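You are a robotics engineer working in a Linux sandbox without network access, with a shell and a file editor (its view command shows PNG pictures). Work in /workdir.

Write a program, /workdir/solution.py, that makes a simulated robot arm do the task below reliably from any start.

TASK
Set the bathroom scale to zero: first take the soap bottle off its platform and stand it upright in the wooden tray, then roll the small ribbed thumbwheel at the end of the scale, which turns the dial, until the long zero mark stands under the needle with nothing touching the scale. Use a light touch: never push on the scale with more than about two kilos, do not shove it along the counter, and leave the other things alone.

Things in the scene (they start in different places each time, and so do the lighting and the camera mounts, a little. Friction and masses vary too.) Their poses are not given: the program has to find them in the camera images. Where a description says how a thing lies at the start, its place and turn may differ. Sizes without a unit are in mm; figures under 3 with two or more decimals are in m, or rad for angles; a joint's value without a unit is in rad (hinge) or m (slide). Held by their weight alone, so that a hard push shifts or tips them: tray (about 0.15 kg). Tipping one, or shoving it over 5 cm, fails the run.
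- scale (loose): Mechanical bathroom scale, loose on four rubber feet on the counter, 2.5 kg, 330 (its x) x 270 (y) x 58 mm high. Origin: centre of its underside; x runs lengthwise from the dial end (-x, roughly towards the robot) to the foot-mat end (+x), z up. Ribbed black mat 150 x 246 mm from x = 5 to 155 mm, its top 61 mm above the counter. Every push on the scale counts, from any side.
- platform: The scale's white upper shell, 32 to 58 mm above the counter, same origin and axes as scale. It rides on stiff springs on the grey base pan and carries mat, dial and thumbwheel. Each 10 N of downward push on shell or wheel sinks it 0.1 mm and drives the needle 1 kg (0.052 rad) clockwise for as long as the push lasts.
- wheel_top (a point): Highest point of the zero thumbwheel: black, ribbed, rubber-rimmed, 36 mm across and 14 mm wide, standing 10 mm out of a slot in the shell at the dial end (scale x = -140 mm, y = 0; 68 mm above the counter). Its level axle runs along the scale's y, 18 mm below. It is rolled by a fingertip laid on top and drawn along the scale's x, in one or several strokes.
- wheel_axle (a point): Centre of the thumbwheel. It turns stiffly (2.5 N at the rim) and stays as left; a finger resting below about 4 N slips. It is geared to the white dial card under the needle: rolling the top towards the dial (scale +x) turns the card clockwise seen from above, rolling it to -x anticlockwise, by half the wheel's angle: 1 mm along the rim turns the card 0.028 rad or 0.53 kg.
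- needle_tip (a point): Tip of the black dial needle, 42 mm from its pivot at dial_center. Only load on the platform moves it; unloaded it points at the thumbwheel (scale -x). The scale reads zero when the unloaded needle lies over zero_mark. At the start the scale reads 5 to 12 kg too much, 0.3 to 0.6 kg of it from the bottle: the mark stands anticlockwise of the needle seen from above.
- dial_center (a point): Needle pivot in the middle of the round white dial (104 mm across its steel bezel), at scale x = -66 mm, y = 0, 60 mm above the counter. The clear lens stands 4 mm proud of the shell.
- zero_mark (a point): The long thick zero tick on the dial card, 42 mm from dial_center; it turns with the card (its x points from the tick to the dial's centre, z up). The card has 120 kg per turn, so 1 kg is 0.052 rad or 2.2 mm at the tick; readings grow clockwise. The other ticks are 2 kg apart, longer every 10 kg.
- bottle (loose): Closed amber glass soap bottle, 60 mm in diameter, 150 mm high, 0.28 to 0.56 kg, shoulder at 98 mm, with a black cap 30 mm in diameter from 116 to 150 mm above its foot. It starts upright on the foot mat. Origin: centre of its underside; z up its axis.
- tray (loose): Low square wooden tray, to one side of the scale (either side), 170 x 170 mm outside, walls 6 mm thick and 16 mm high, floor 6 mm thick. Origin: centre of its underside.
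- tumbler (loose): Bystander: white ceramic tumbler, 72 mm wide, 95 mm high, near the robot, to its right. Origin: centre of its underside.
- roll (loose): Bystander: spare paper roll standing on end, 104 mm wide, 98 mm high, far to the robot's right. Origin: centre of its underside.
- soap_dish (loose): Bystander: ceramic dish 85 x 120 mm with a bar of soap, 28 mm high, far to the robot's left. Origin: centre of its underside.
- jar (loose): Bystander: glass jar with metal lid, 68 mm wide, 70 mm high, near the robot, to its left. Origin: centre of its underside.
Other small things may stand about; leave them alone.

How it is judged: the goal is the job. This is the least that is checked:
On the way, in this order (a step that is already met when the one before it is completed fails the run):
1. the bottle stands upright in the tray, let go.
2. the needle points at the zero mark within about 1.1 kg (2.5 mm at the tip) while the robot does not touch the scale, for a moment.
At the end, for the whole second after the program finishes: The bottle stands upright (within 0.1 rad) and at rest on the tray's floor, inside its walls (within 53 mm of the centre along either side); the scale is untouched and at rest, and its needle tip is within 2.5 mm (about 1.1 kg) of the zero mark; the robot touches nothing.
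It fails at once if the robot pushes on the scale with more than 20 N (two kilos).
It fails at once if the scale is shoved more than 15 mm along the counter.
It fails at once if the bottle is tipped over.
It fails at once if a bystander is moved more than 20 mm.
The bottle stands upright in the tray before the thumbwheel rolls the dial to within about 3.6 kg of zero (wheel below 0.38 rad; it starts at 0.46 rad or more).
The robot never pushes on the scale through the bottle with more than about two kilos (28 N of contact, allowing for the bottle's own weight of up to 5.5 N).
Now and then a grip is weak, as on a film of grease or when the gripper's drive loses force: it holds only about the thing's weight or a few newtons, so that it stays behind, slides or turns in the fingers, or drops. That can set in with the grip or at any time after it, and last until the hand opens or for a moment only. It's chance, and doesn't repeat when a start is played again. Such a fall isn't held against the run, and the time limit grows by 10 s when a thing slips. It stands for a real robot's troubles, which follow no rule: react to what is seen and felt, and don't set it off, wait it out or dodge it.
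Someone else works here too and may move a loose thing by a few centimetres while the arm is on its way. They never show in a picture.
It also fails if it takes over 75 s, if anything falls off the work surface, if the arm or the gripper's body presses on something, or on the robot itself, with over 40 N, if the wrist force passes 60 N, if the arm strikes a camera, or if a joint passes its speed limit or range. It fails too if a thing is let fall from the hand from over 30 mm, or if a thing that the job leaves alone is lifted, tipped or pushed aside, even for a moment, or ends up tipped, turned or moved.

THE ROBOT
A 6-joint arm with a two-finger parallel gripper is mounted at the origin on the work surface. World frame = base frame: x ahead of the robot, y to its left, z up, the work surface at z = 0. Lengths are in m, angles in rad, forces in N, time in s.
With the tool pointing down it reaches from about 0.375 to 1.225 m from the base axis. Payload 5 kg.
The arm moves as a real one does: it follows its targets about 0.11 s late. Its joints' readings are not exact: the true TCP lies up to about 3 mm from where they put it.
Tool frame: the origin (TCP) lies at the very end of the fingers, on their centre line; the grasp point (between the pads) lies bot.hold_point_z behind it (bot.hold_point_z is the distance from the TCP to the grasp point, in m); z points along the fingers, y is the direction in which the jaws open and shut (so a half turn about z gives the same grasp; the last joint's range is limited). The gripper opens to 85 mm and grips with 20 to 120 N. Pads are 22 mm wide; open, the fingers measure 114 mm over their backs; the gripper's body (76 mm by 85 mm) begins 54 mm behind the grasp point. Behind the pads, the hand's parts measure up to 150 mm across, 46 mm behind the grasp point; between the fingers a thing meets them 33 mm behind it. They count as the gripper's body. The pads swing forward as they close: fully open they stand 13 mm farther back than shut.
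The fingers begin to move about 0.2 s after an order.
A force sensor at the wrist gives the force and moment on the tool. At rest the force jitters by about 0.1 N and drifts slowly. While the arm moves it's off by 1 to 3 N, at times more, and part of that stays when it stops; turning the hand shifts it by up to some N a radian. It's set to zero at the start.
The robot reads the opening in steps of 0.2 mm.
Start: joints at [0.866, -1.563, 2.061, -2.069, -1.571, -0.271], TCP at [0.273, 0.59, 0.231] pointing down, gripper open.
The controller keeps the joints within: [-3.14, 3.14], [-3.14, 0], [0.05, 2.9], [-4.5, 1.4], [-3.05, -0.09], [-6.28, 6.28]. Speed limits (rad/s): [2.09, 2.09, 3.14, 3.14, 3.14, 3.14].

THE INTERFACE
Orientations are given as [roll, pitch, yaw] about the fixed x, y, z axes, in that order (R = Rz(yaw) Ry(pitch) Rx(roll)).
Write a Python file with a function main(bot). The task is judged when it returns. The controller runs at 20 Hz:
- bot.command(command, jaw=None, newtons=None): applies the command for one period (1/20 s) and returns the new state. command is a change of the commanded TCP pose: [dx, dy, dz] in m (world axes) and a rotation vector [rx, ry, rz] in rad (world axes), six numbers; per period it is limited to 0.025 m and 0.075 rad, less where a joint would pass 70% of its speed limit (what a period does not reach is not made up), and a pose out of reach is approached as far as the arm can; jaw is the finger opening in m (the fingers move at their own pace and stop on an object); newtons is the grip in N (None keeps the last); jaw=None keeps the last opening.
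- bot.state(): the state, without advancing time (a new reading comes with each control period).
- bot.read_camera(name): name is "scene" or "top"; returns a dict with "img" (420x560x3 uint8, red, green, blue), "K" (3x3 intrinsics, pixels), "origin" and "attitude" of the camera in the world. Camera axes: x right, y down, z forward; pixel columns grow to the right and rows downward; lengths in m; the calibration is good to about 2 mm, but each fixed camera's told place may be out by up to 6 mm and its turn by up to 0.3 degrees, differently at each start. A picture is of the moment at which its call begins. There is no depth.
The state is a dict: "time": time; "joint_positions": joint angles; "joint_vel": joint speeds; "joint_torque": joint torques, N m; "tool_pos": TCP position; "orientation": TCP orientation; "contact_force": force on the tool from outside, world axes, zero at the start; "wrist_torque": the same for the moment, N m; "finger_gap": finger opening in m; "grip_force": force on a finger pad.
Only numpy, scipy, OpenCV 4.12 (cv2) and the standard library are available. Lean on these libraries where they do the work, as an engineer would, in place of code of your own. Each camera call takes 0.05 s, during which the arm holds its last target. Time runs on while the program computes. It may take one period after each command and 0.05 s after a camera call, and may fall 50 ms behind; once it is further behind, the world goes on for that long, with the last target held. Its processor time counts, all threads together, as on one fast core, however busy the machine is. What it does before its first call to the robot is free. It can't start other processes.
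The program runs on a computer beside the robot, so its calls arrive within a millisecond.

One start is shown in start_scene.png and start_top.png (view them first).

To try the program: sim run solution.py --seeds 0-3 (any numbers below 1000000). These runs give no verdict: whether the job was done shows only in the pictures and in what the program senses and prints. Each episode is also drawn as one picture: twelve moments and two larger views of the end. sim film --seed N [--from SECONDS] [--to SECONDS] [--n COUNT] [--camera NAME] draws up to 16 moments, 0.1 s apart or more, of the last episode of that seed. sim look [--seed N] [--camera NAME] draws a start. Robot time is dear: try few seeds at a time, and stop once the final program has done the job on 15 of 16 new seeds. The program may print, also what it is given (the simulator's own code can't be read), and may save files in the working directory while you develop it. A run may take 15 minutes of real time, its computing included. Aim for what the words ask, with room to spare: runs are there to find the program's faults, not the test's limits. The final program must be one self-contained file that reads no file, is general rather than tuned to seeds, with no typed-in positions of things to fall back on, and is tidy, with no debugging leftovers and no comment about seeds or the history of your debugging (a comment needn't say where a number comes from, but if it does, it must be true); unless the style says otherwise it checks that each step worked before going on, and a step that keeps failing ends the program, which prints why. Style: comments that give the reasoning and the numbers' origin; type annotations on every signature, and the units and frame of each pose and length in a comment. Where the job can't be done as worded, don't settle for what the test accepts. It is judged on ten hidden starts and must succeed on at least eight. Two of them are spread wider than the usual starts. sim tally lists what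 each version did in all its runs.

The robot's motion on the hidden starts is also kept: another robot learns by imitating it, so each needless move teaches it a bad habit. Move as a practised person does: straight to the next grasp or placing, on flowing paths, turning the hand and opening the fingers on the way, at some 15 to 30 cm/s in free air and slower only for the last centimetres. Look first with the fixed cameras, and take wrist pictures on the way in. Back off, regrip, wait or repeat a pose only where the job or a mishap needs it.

View /workdir/start_scene.png

View /workdir/start_top.png

```bash
cd /workdir; ls -la; sim --help; sim run --help; sim look --help; sim film --help; nproc; python3 -c "import cv2,scipy,numpy;print(cv2.__version__,scipy.__version__,numpy.__version__)"
```

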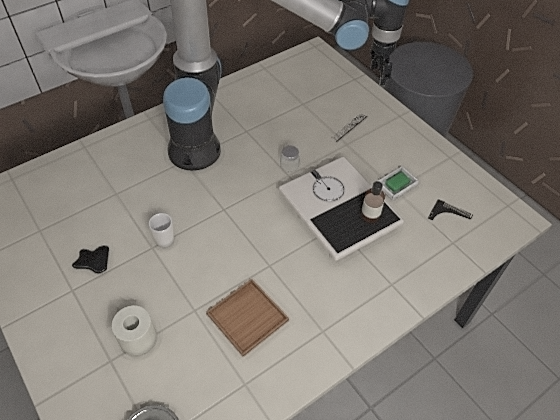

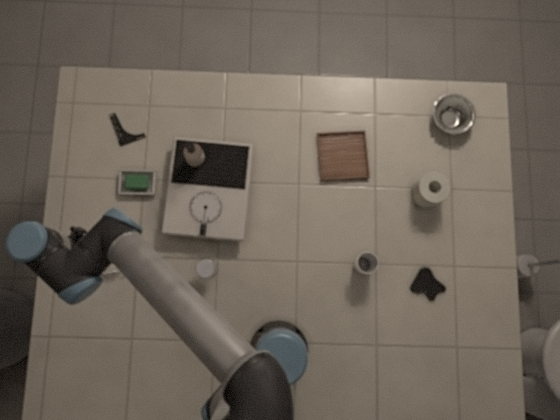

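```text
total 644
drwxr-xr-x  3 agent agent   4096 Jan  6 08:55 .
drwxr-xr-x 23 root  root    4096 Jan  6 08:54 ..
drwxr-xr-x  2 agent agent   4096 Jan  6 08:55 pics
-rw-r--r--  1 agent agent 354238 Jan  1  1970 start_scene.png
-rw-r--r--  1 agent agent 289845 Jan  1  1970 start_top.png
usage: sim [-h] {run,look,film,tally} ...

positional arguments:
  {run,look,film,tally}

options:
  -h, --help            show this help message and exit
usage: sim run [-h] [--seeds SEEDS] [--film] program

positional arguments:
  program

options:
  -h, --help     show this help message and exit
  --seeds SEEDS
  --film
usage: sim look [-h] [--seed SEED] [--camera CAMERA]

options:
  -h, --help       show this help message and exit
  --seed SEED
  --camera CAMERA
usage: sim film [-h] [--seed SEED] [--from START] [--to STOP] [--n N]
                [--camera CAMERA]

options:
  -h, --help       show this help message and exit
  --seed SEED
  --from START
  --to STOP
  --n N
  --camera CAMERA
4
4.12.0 1.16.1 2.3.5
```

```bash
cd /workdir; mkdir -p data; cat > cap.py <<'E'
import numpy as np, pickle, time
def main(bot):
    out={'state':bot.state(),'hp':bot.hold_point_z,'scene':[],'top':[]}
    for i in range(4):
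        for n in ('scene','top'):
            out[n].append(bot.read_camera(n))
    print(out['state'],out['hp'])
    for n in ('scene','top'):
        print({k:v for k,v in out[n][0].items() if k!='img'})
    import os
    k=len(os.listdir('data'))
    pickle.dump(out,open('data/s%03d_%d.pkl'%(k,os.getpid()),'wb'))
E
time sim run cap.py --seeds 0-3; ls data pics; sim tally
```

```text
seed 0: ran (1.7 s)
  peaks (forces smoothed over 0.04 s; joint_speed as a share of its limit): {'wrist_N': 0.03, 'joint_speed': 0.0}
  printed:
    {'time': 0.0, 'joint_positions': array([ 0.86599875, -1.56330045,  2.0612022 , -2.06879966, -1.57079998,
           -0.27100332]), 'joint_vel': array([ 5.16430101e-04, -4.39244339e-04, -1.08874610e-03, -6.13301547e-04,
           -1.08642089e-03,  7.67865862e-05]), 'joint_torque': array([ 4.72193270e-02, -4.20230717e+01, -4.14450956e+01, -4.17788874e+00,
           -1.24329203e-02,  2.33276334e-02]), 'tool_pos': array([0.27322287, 0.58980779, 0.23134502]), 'orientation': array([ 3.14156194e+00, -9.69012286e-05,  1.13700207e+00]), 'contact_force': array([0., 0., 0.]), 'wrist_torque': array([-7.60673173e-05, -1.07029146e-03,  6.47430433e-04]), 'grip_force': 0.0, 'finger_gap': 0.085444} 0.0187
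    {'K': array([[542.06974241,   0.        , 274.66547561],
           [  0.        , 542.06974241, 208.80693913],
           [  0.        ,   0.        ,   1.        ]]), 'origin': array([ 1.26138718, -0.57401811,  1.45822445]), 'attitude': array([-2.50472759, -0.00462371,  0.94308902])}
    {'K': array([[513.12544411,   0.        , 275.18223617],
           [  0.        , 513.12544411, 211.18696049],
           [  0.        ,   0.        ,   1.        ]]), 'origin': array([0.14054667, 0.03592329, 1.72993961]), 'attitude': array([-2.96404201e+00, -1.41450172e-03, -1.55988320e+00])}
seed 1: ran (1.7 s)
  peaks (forces smoothed over 0.04 s; joint_speed as a share of its limit): {'wrist_N': 0.03, 'joint_speed': 0.0}
  printed:
    {'time': 0.0, 'joint_positions': array([ 0.86600027, -1.56329906,  2.06120008, -2.06880118, -1.57079955,
           -0.2709993 ]), 'joint_vel': array([-0.00033052,  0.0001578 , -0.00090811, -0.00015454,  0.00127038,
            0.00114544]), 'joint_torque': array([  0.05988153, -42.09963999, -41.4161961 ,  -4.16921729,
             0.05209084,   0.05434656]), 'tool_pos': array([0.27322298, 0.58980959, 0.23134565]), 'orientation': array([ 3.14156175e+00, -9.91754729e-05,  1.13699957e+00]), 'contact_force': array([0., 0., 0.]), 'wrist_torque': array([0.01240529, 0.00826971, 0.00467445]), 'grip_force': 0.0, 'finger_gap': 0.085444} 0.0187
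    {'K': array([[542.06974241,   0.        , 274.66547561],
           [  0.        , 542.06974241, 208.80693913],
           [  0.        ,   0.        ,   1.        ]]), 'origin': array([ 1.24553802, -0.55327004,  1.4586625 ]), 'attitude': array([-2.53184918,  0.01026721,  0.91787266])}
    {'K': array([[513.12544411,   0.        , 275.18223617],
           [  0.        , 513.12544411, 211.18696049],
           [  0.        ,   0.        ,   1.        ]]), 'origin': array([0.13990623, 0.05659926, 1.71182732]), 'attitude': array([-2.9597961 , -0.01767958, -1.55667013])}
seed 2: ran (1.7 s)
  peaks (forces smoothed over 0.04 s; joint_speed as a share of its limit): {'wrist_N': 0.03, 'joint_speed': 0.0}
  printed:
    {'time': 0.0, 'joint_positions': array([ 0.86600231, -1.56329901,  2.06120106, -2.0687998 , -1.57080121,
           -0.27099808]), 'joint_vel': array([-0.00048325, -0.00060688,  0.0009166 ,  0.00033833,  0.00067692,
           -0.00082379]), 'joint_torque': array([ 4.74290896e-02, -4.21511100e+01, -4.14473775e+01, -4.17905277e+00,
           -7.13465409e-03, -4.20893163e-02]), 'tool_pos': array([0.27322152, 0.58980911, 0.23134484]), 'orientation': array([ 3.14156080e+00, -9.64181586e-05,  1.13700040e+00]), 'contact_force': array([0., 0., 0.]), 'wrist_torque': array([-0.00019044,  0.00180222,  0.00135904]), 'grip_force': 0.0, 'finger_gap': 0.085444} 0.0187
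    {'K': array([[542.06974241,   0.        , 274.66547561],
           [  0.        , 542.06974241, 208.80693913],
           [  0.        ,   0.        ,   1.        ]]), 'origin': array([ 1.23390827, -0.54778008,  1.45275047]), 'attitude': array([-2.5130769 , -0.01079001,  0.93389628])}
    {'K': array([[513.12544411,   0.        , 275.18223617],
           [  0.        , 513.12544411, 211.18696049],
           [  0.        ,   0.        ,   1.        ]]), 'origin': array([0.13772517, 0.02794059, 1.71307344]), 'attitude': array([-2.96322375,  0.02107365, -1.5684783 ])}
seed 3: ran (1.7 s)
  peaks (forces smoothed over 0.04 s; joint_speed as a share of its limit): {'wrist_N': 0.03, 'joint_speed': 0.0}
  printed:
    {'time': 0.0, 'joint_positions': array([ 0.86600084, -1.56329928,  2.06119954, -2.06879998, -1.5707975 ,
           -0.2710001 ]), 'joint_vel': array([-0.00068495,  0.00055384,  0.00027179,  0.00058213, -0.00030715,
           -0.00053617]), 'joint_torque': array([-1.44185384e-03, -4.22375848e+01, -4.14605321e+01, -4.11354432e+00,
            2.04192187e-02, -8.40216586e-03]), 'tool_pos': array([0.27322215, 0.58981008, 0.23134598]), 'orientation': array([ 3.14156384e+00, -9.93026028e-05,  1.13700094e+00]), 'contact_force': array([0., 0., 0.]), 'wrist_torque': array([-0.00976599,  0.00152962,  0.00744486]), 'grip_force': 0.0, 'finger_gap': 0.085444} 0.0187
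    {'K': array([[542.06974241,   0.        , 274.66547561],
           [  0.        , 542.06974241, 208.80693913],
           [  0.        ,   0.        ,   1.        ]]), 'origin': array([ 1.25091551, -0.54799018,  1.45343174]), 'attitude': array([-2.51595728e+00,  2.45883793e-03,  9.44840667e-01])}
    {'K': array([[513.12544411,   0.        , 275.18223617],
           [  0.        , 513.12544411, 211.18696049],
           [  0.        ,   0.        ,   1.        ]]), 'origin': array([0.16663032, 0.02442542, 1.74598339]), 'attitude': array([-2.99199974e+00,  7.23351631e-04, -1.55600165e+00])}
4 run
data:
s000_885.pkl
s001_884.pkl
s002_882.pkl
s003_879.pkl

pics:
version 1, cap.py: 4 runs, on seeds 0-3; peak wrist force 0 N, highest fall 0 mm, largest shift of a thing to be left alone 0 mm
The program as it stands hasn't run.

real	0m7.520s
user	0m0.032s
sys	0m0.004s
```

```bash
cd /workdir; sim look --seed 5; sim look --seed 5 --camera top; ls pics; cat > v.py <<'E'
import pickle,glob,cv2,numpy as np
from scipy.spatial.transform import Rotation as R
rows=[]
for f in sorted(glob.glob('data/s*.pkl')):
    d=pickle.load(open(f,'rb'))
    rows.append(np.hstack([d['scene'][0]['img'],d['top'][0]['img']]))
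    for n in('scene','top'):
        a=np.array([x['img'] for x in d[n]]).astype(float); print(n,a.std(0,ddof=1).mean(), d[n][0]['origin'], d[n][1]['origin'])
cv2.imwrite('a.png',np.vstack(rows)[...,::-1])
E
python3 v.py
```

View /workdir/a.png

```text
picture: /workdir/pics/look_1.png
picture: /workdir/pics/look_2.png
look_1.png
look_2.png
scene 2.575881056871434 [ 1.25091551 -0.54799018  1.45343174] [ 1.25091551 -0.54799018  1.45343174]
top 1.8946790624659335 [0.16663032 0.02442542 1.74598339] [0.16663032 0.02442542 1.74598339]
scene 2.7955958530966876 [ 1.23390827 -0.54778008  1.45275047] [ 1.23390827 -0.54778008  1.45275047]
top 1.9023456766398035 [0.13772517 0.02794059 1.71307344] [0.13772517 0.02794059 1.71307344]
scene 2.619893725656187 [ 1.24553802 -0.55327004  1.4586625 ] [ 1.24553802 -0.55327004  1.4586625 ]
top 1.816036593984461 [0.13990623 0.05659926 1.71182732] [0.13990623 0.05659926 1.71182732]
scene 2.6113255223962013 [ 1.26138718 -0.57401811  1.45822445] [ 1.26138718 -0.57401811  1.45822445]
top 1.800010716350666 [0.14054667 0.03592329 1.72993961] [0.14054667 0.03592329 1.72993961]
```

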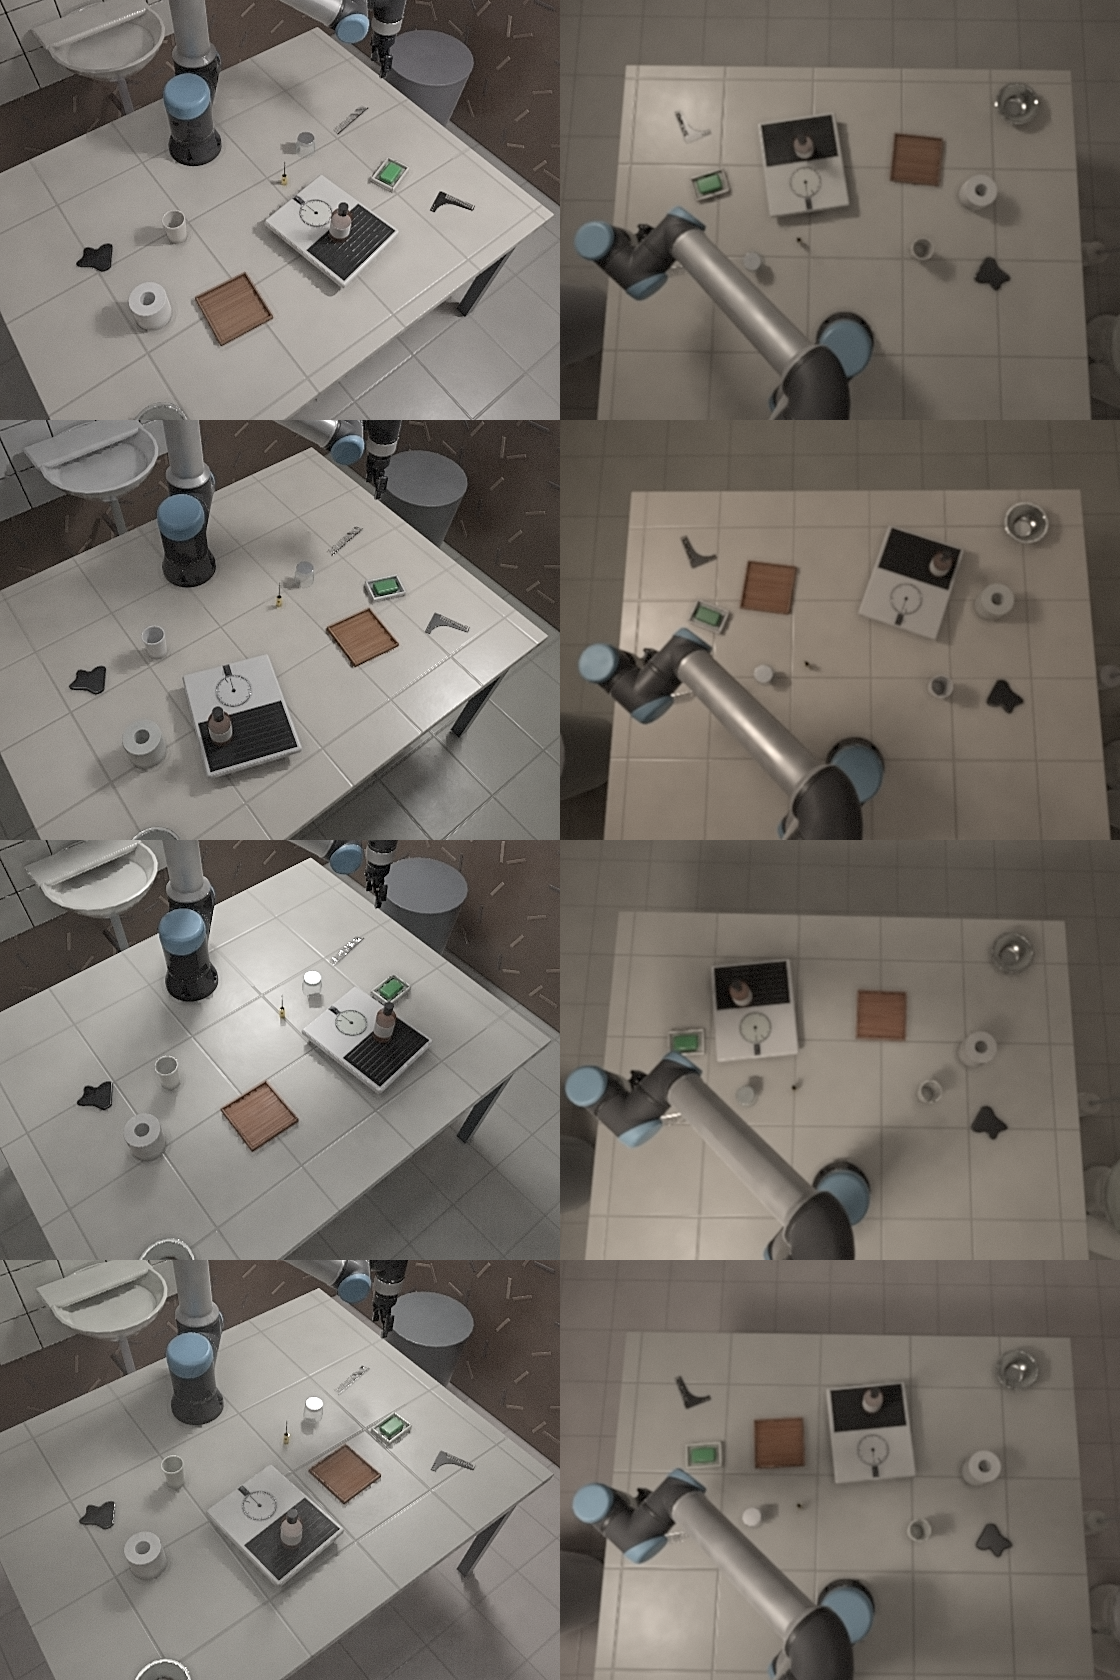

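```bash
cd /workdir; cat > lib.py <<'E'
import pickle,glob,cv2,numpy as np
from scipy.spatial.transform import Rotation as R
def proj(c,P):
    q=(np.asarray(P)-c['origin'])@R.from_euler('xyz',c['attitude']).as_matrix()
    q=q@c['K'].T
    return q[...,:2]/q[...,2:]
def back(c,uv,z):
    d=R.from_euler('xyz',c['attitude']).as_matrix()@np.linalg.solve(c['K'],[uv[0],uv[1],1])
    return c['origin']+d*(z-c['origin'][2])/d[2]
def rect(c,img,ctr,z,half,res,yaw=0):
    g=np.arange(-half,half,res)
    a,b=np.meshgrid(-g,-g,indexing='ij')
    P=np.stack([ctr[0]+a*np.cos(yaw)-b*np.sin(yaw),ctr[1]+a*np.sin(yaw)+b*np.cos(yaw),a*0+z],-1)
    uv=proj(c,P).astype(np.float32)
    return cv2.remap(img,uv[...,0],uv[...,1],cv2.INTER_CUBIC)
E
cat > v.py <<'E'
from lib import *
rows=[];r2=[]
for f,uv in zip(sorted(glob.glob('data/s*.pkl')),[(245,183),(346,179),(197,188),(313,189)]):
    d=pickle.load(open(f,'rb'))
    p=back(d['top'][0],uv,.06);print(p)
    r=[];q=[]
    for n in('scene','top'):
        m=np.mean([x['img'] for x in d[n]],0).astype(np.float32)
        r+=[rect(d[n][0],d[n][0]['img'].astype(np.float32),p,.06,.09,.0005),rect(d[n][0],m,p,.06,.09,.0005)]
        q+=[rect(d[n][0],m,p+[.06,0,0],.06,.24,.001)]
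    rows.append(np.hstack(r));r2.append(np.vstack(q))
cv2.imwrite('a.png',np.vstack(rows)[...,::-1].clip(0,255)*1.2)
cv2.imwrite('b.png',np.hstack(r2)[...,::-1].clip(0,255)*1.2)
E
python3 v.py
```

View /workdir/a.png

View /workdir/b.png

```text
[0.51471148 0.13193826 0.06      ]
[ 0.54337624 -0.17015771  0.06      ]
[0.51711351 0.29015472 0.06      ]
[ 0.51673422 -0.08837407  0.06      ]
[ WARN:0@0.561] global loadsave.cpp:1063 imwrite_ Unsupported depth image for selected encoder is fallbacked to CV_8U.
```

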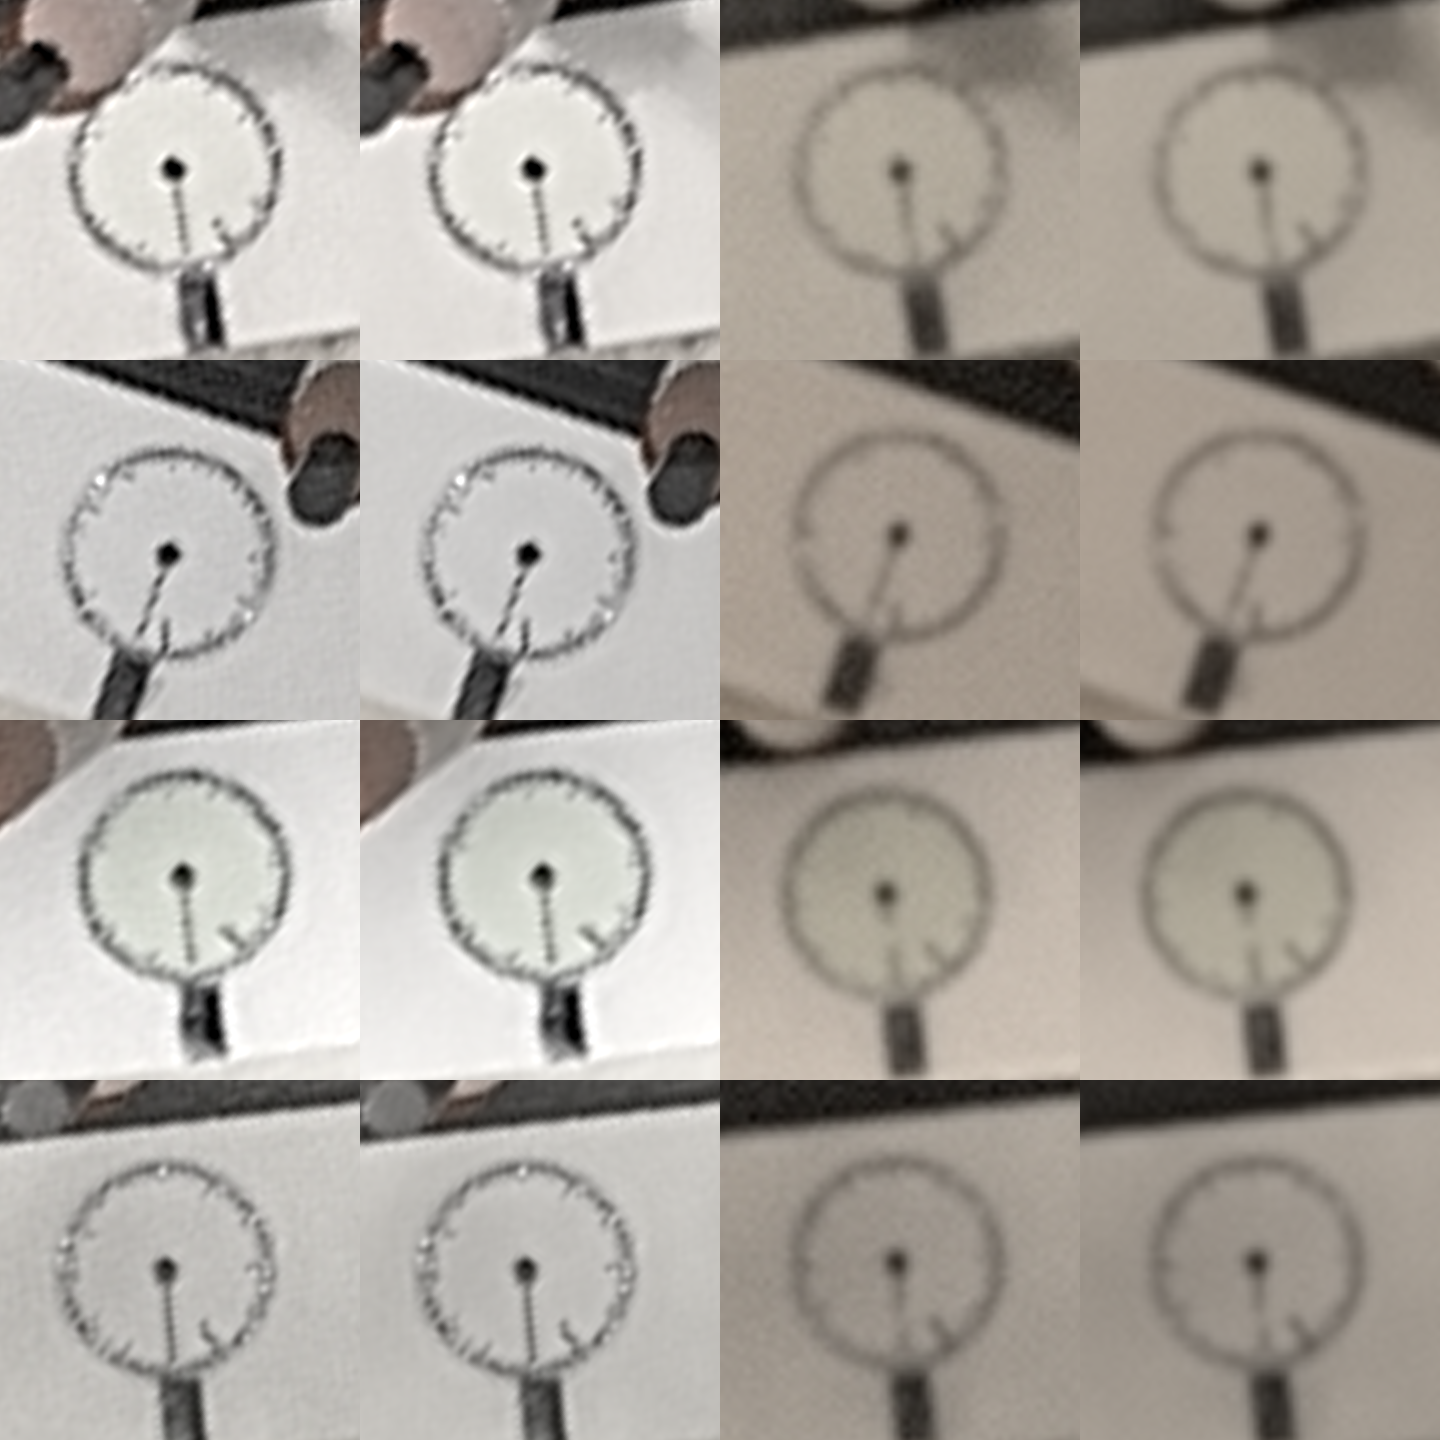

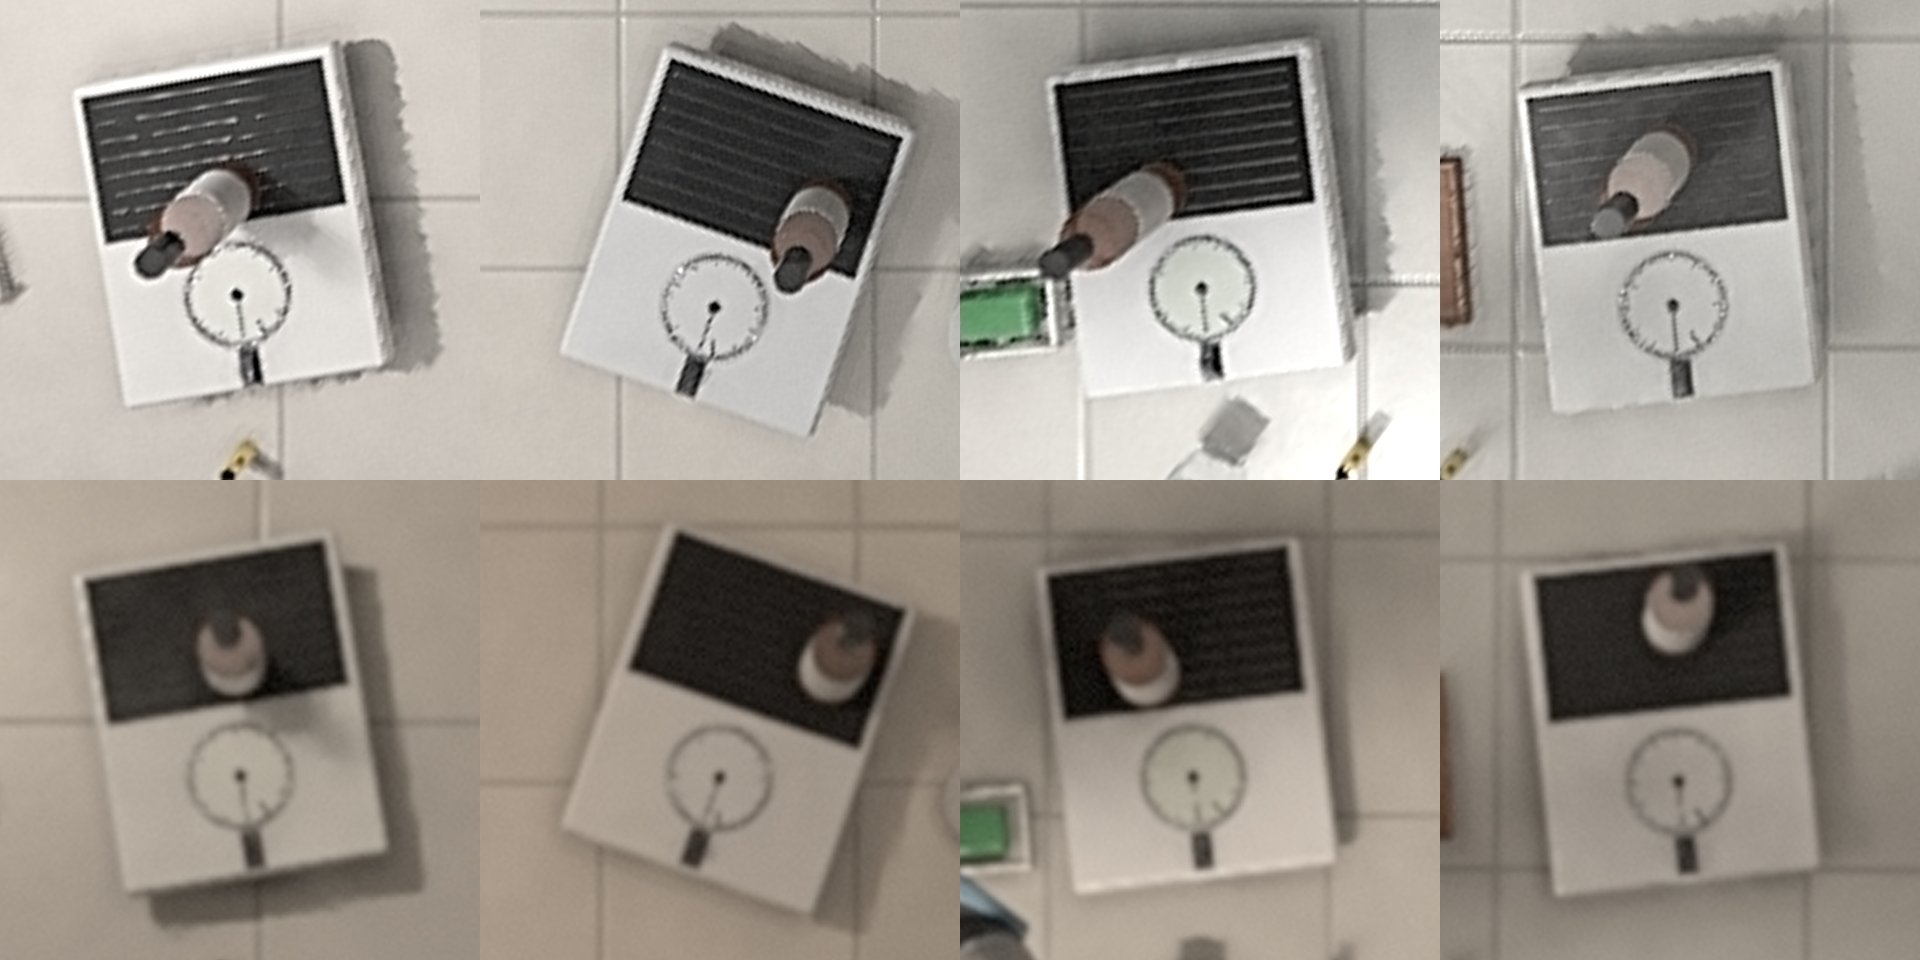

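```bash
cd /workdir; cat > v.py <<'E'
from lib import *
rows=[]
for f,uv in zip(sorted(glob.glob('data/s*.pkl')),[(243,148),(380,145),(181,153),(312,141)]):
    d=pickle.load(open(f,'rb'))
    p=back(d['top'][0],uv,.14);print(p)
    r=[]
    for n in('scene','top'):
        m=np.mean([x['img'] for x in d[n]],0).astype(np.uint8)
        u,v=proj(d[n][0],p).astype(int)
        r+=[cv2.resize(m[v-30:v+30,u-30:u+30],None,fx=7,fy=7,interpolation=cv2.INTER_NEAREST)]
    m=d['top'][0]['img'];u,v=proj(d['top'][0],[.273,.59,.5]).astype(int)
    r+=[cv2.resize(m[v-30:v+30,max(u-30,0):max(u-30,0)+60],None,fx=7,fy=7,interpolation=cv2.INTER_NEAREST)]
    rows.append(np.vstack(r))
cv2.imwrite('a.png',np.hstack(rows)[...,::-1])
E
python3 v.py
```

View /workdir/a.png

View /workdir/pics/look_1.png

```text
[0.61318179 0.13599864 0.14      ]
[ 0.63439962 -0.27070173  0.14      ]
[0.61163394 0.33416737 0.14      ]
[ 0.65731934 -0.07952562  0.14      ]
```

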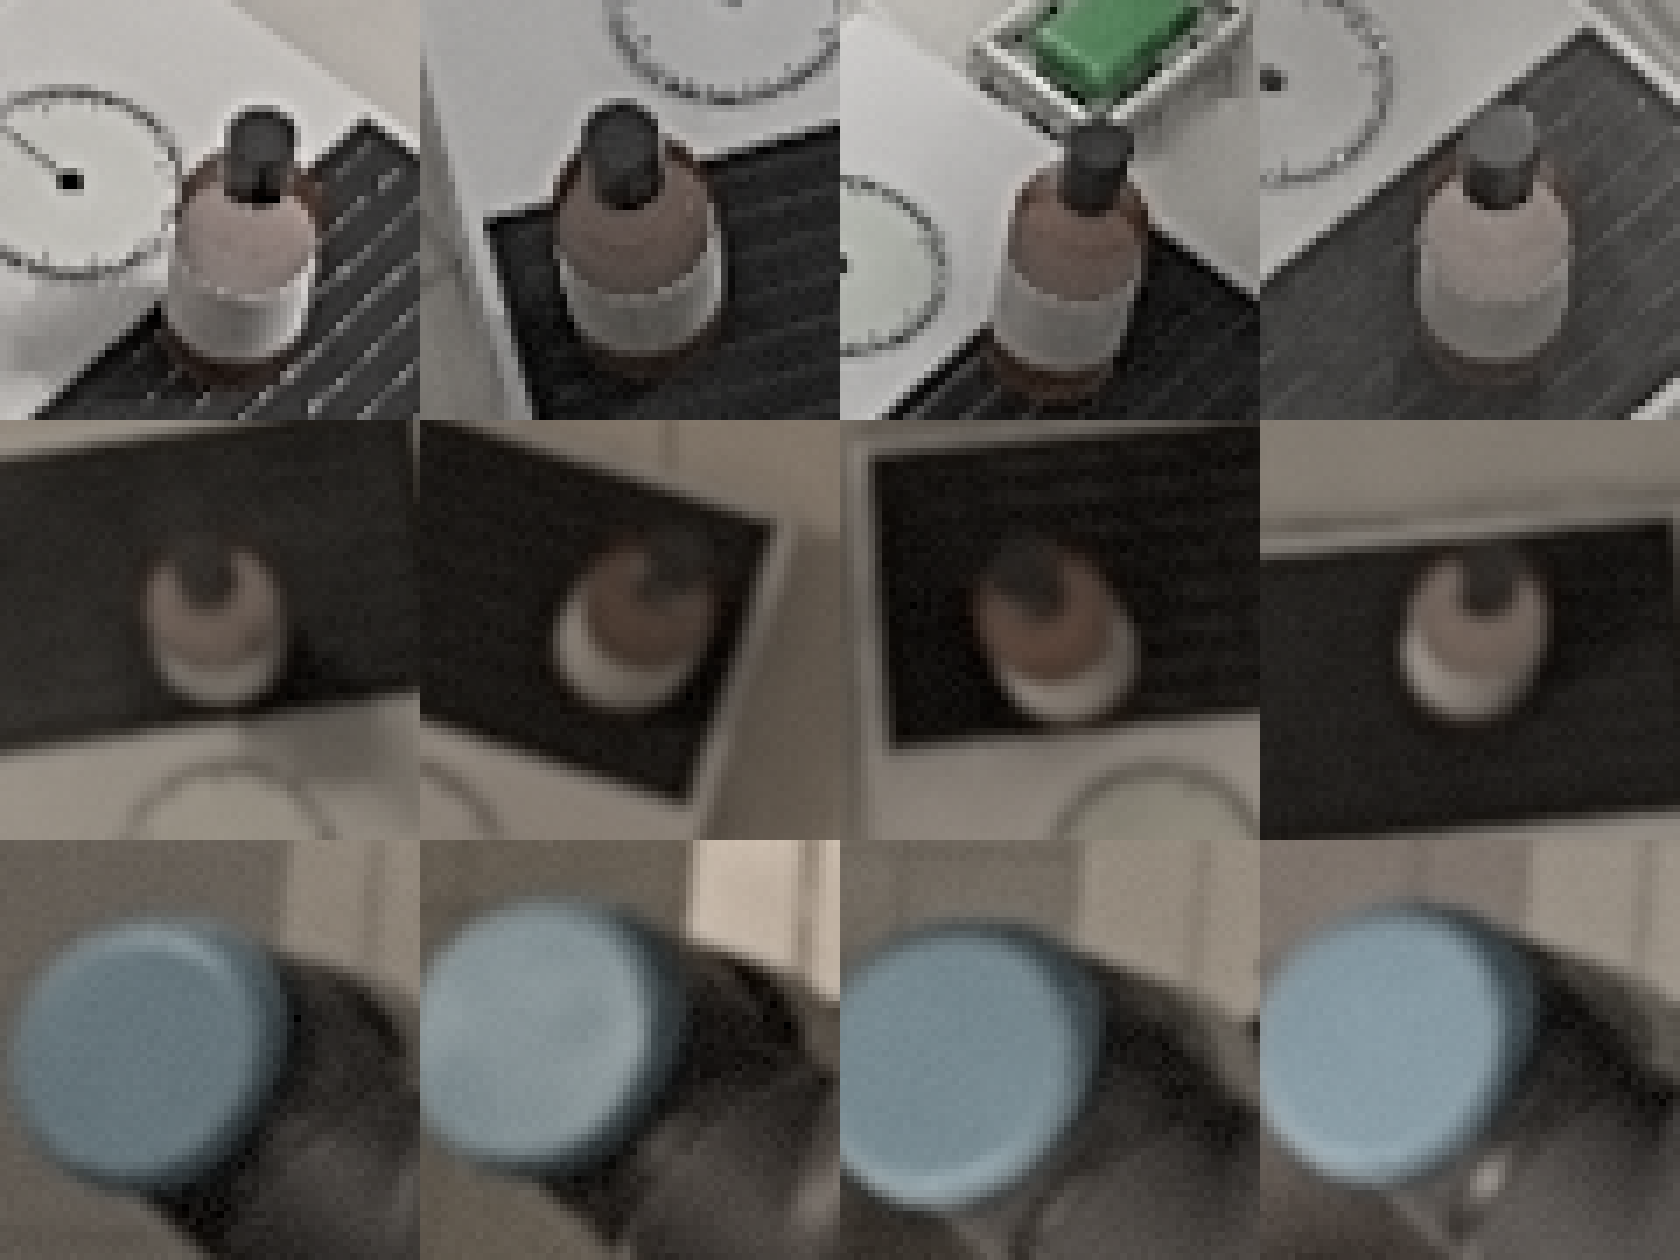

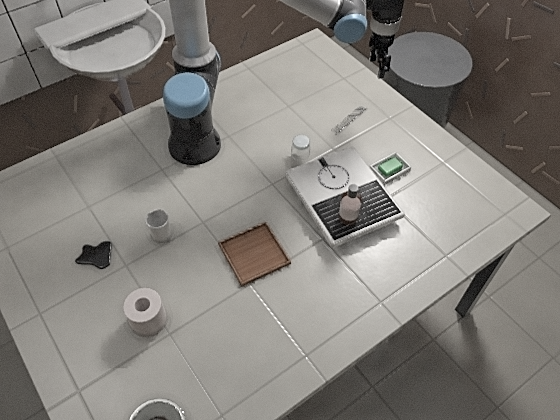

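```bash
cd /workdir; cat > vis.py <<'E'
import cv2, numpy as np
from scipy.spatial.transform import Rotation
from scipy.optimize import least_squares
Array=np.ndarray
cv2.setNumThreads(1)
class View:
    def __init__(s,shot,fix=np.zeros(6)):
        s.rgb=shot['img'].astype(np.float32); s.grey=s.rgb@np.float32([.3,.59,.11]); s.K=shot['K']
        s.told_origin=shot['origin']; s.told_rot=Rotation.from_euler('xyz',shot['attitude']).as_matrix()
        s.correct(fix)
    def correct(s,fix):
        s.origin=s.told_origin+fix[:3]; s.rot=Rotation.from_rotvec(fix[3:]).as_matrix()@s.told_rot
    def project(s,P):
        q=(P-s.origin)@(s.rot@s.K.T); return q[...,:2]/q[...,2:]
    def back(s,uv,z):
        d=np.concatenate([uv,np.ones_like(uv[...,:1])],-1)@(s.rot@np.linalg.inv(s.K)).T
        return s.origin+d*((z-s.origin[2])/d[...,2:])
    def sample(s,img,P):
        return pick(img,s.project(P))
    def plan(s,img,c,half,z,res):
        n=np.round(np.asarray(half)/res).astype(int); o=np.asarray(c)-n*res
        H=s.K@s.rot.T@np.array([[0,res,o[0]-s.origin[0]],[res,0,o[1]-s.origin[1]],[0,0,z-s.origin[2]]])
        return cv2.warpPerspective(img,H,(2*n[1]+1,2*n[0]+1),flags=cv2.INTER_LINEAR|cv2.WARP_INVERSE_MAP,borderMode=cv2.BORDER_REPLICATE)
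def pick(img,uv):
    return cv2.remap(img,uv.astype(np.float32),None,cv2.INTER_LINEAR,borderMode=cv2.BORDER_REPLICATE)
def rot2(a): return np.array([[np.cos(a),-np.sin(a)],[np.sin(a),np.cos(a)]])
def place(pose,local):
    out=np.array(local,float); out[...,:2]=out[...,:2]@rot2(pose[2]).T+pose[:2]; return out
def match(view,img,z,pattern,radius,centre,reach,yaws,res):
    m=int(radius/res); plan=view.plan(img,centre,np.asarray(reach)+m*res,z,res)
    g=np.stack(np.meshgrid(*[np.arange(-m,m+1)*res]*2,indexing='ij'),-1)
    best=(-np.inf,None)
    for yaw in yaws:
        l=g@rot2(yaw); pos,neg=pattern(l[...,0],l[...,1])
        k=(pos/pos.sum()-neg/neg.sum()).astype(np.float32)
        sc=cv2.matchTemplate(plan,k,cv2.TM_CCORR)
        i=np.unravel_index(sc.argmax(),sc.shape)
        if sc[i]>best[0]: best=(sc[i],np.r_[centre+(np.array(i)-(np.array(sc.shape)-1)/2)*res,yaw])
    return best
def mat_pattern(x,y):
    mat=(abs(x)<.075)&(abs(y)<.123)
    shell=(x>-.15)&(x<.087)&(abs(y)<.135)&~mat
    return shell,mat
def tray_pattern(x,y):
    r=np.maximum(abs(x),abs(y)); return r<.085,(r>.085)&(r<.105)
def rough_scale(view,centre,reach,yaws):
    return match(view,np.log(view.grey+10),.06,mat_pattern,.205,centre,reach,yaws,.007)
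def redness(view):
    return (view.rgb[...,0]-view.rgb[...,1])/(view.rgb[...,0]+view.rgb[...,1]+20)
def find_tray(view,centre,reach,yaws):
    return match(view,redness(view),.012,tray_pattern,.15,centre,reach,yaws,.005)
def mat_outline():
    P=[];N=[]
    for sgn in(-1,1):
        for y in np.linspace(-.11,.11,30): P.append([.08+sgn*.075,y,.06]);N.append([sgn,0,0])
        for x in np.linspace(.018,.142,18): P.append([x,sgn*.123,.06]);N.append([0,sgn,0])
    return np.array(P),np.array(N,float)
MAT_P,MAT_N=mat_outline()
def fit_scale(view,pose):
    pose=pose.copy()
    for reach in(.014,.006):
        s=np.arange(-reach,reach+1e-6,.0005)
        prof=view.sample(view.grey,place(pose,MAT_P[:,None]+MAT_N[:,None]*s[:,None]))
        g=cv2.GaussianBlur(np.gradient(prof,axis=1),(0,0),sigmaX=2.5,sigmaY=.01)
        i=g.argmax(1); peak=g.max(1)
        w=np.clip(g-.5*peak[:,None],0,None)*(abs(s-s[i][:,None])<.005)
        off=(w*s).sum(1)/(w.sum(1)+1e-9)
        ok=peak>.4*np.percentile(peak,75)
        A=np.c_[MAT_N[:,:2],MAT_P[:,0]*MAT_N[:,1]-MAT_P[:,1]*MAT_N[:,0],np.ones(len(off))]
        wt=ok*1.
        for tol in(.004,.003,.002,.0015,.0012,.0012):
            x=np.linalg.lstsq(A*wt[:,None],off*wt,rcond=None)[0]; r=off-A@x
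            wt=ok/(1+(r/tol)**2)
        pose+=np.r_[rot2(pose[2])@x[:2],x[2]]
    return pose,np.mean(ok&(abs(r)<.0015)),x[3],np.median(abs(r))
def bottle_outline(view,foot,G):
    a0=np.arctan2(*(view.origin-foot)[1::-1])
    def ring(r,z,a): return np.c_[r*np.cos(a0+a),r*np.sin(a0+a),np.full(len(a),z)]
    near=np.linspace(-1.45,1.45,12)
    out=[]
    def arc(r,z,a,kind):
        p=ring(r,z,a); out.append((p,ring(r+.003,z,a),ring(r-.003,z,a),np.full(len(a),kind)))
    def side(r,z0,z1,n,kind):
        for z in np.linspace(z0,z1,n): arc(r,z,np.array([-np.pi/2,np.pi/2]),kind)
    arc(.0305,G[0],near,0); side(.0305,G[0]+.01,G[1]-.005,4,0)
    arc(.03,G[1],near,1)
    arc(.015,G[2],near[1::2],2); side(.015,.125,.145,2,2); arc(.015,.15,np.pi+near[1::2],2)
    return [np.concatenate(x) for x in zip(*out)]
E
cat > t.py <<'E'
from vis import *
import pickle,glob,time
rows=[]
for f in sorted(glob.glob('data/s*.pkl')):
    d=pickle.load(open(f,'rb'));r=[]
    for n in('scene','top'):
        v=View(d[n][0]);t=time.process_time()
        sc,m=rough_scale(v,np.array([.7,0]),[.35,.6],np.arange(-.9,.91,.1))
        t1=time.process_time()
        pose=np.r_[m[:2]-rot2(m[2])@[.08,0],m[2]]
        o=fit_scale(v,pose);t2=time.process_time()
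        tr=find_tray(v,np.array([.65,0]),[.35,.65],np.arange(-.75,.8,.15));t3=time.process_time()
        print(n,round(sc,2),pose.round(3),o[0].round(4),np.round(o[1:],4),round(tr[0],3),tr[1].round(3),np.round([t1-t,t2-t1,t3-t2],3))
E
python3 t.py
```

```text
scene 0.86 [0.587 0.145 0.2  ] [0.5856 0.1455 0.1662] [ 8.646e-01 -1.000e-03  2.000e-04] 0.084 [ 0.62  -0.245 -0.15 ] [0.013 0.003 0.011]
top 0.92 [0.585 0.146 0.1  ] [0.5837 0.1429 0.1665] [ 9.688e-01 -2.000e-03  3.000e-04] 0.083 [ 0.615 -0.25  -0.15 ] [0.01  0.003 0.01 ]
scene 1.09 [ 0.596 -0.186 -0.3  ] [ 0.5994 -0.1862 -0.3317] [ 9.271e-01 -4.000e-04  2.000e-04] 0.089 [ 0.595  0.3   -0.15 ] [0.009 0.002 0.01 ]
top 1.15 [ 0.61  -0.193 -0.3  ] [ 0.6082 -0.1904 -0.3337] [ 9.688e-01 -2.100e-03  3.000e-04] 0.092 [ 0.6    0.295 -0.15 ] [0.008 0.002 0.009]
scene 1.23 [0.592 0.3   0.1  ] [0.5944 0.2963 0.1232] [ 8.646e-01 -8.000e-04  3.000e-04] 0.092 [ 0.595 -0.135  0.   ] [0.008 0.002 0.009]
top 1.25 [0.585 0.307 0.1  ] [0.5846 0.3053 0.1208] [ 9.479e-01 -2.300e-03  3.000e-04] 0.103 [ 0.58  -0.125  0.   ] [0.009 0.002 0.01 ]
scene 0.73 [ 0.578 -0.071  0.1  ] [ 0.5786 -0.074   0.1134] [1.e+00 2.e-04 3.e-04] 0.081 [0.545 0.24  0.   ] [0.008 0.002 0.009]
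top 1.03 [ 0.578 -0.078  0.1  ] [ 0.5808 -0.0792  0.1097] [ 9.896e-01 -2.300e-03  2.000e-04] 0.109 [0.55 0.23 0.  ] [0.008 0.002 0.009]
```

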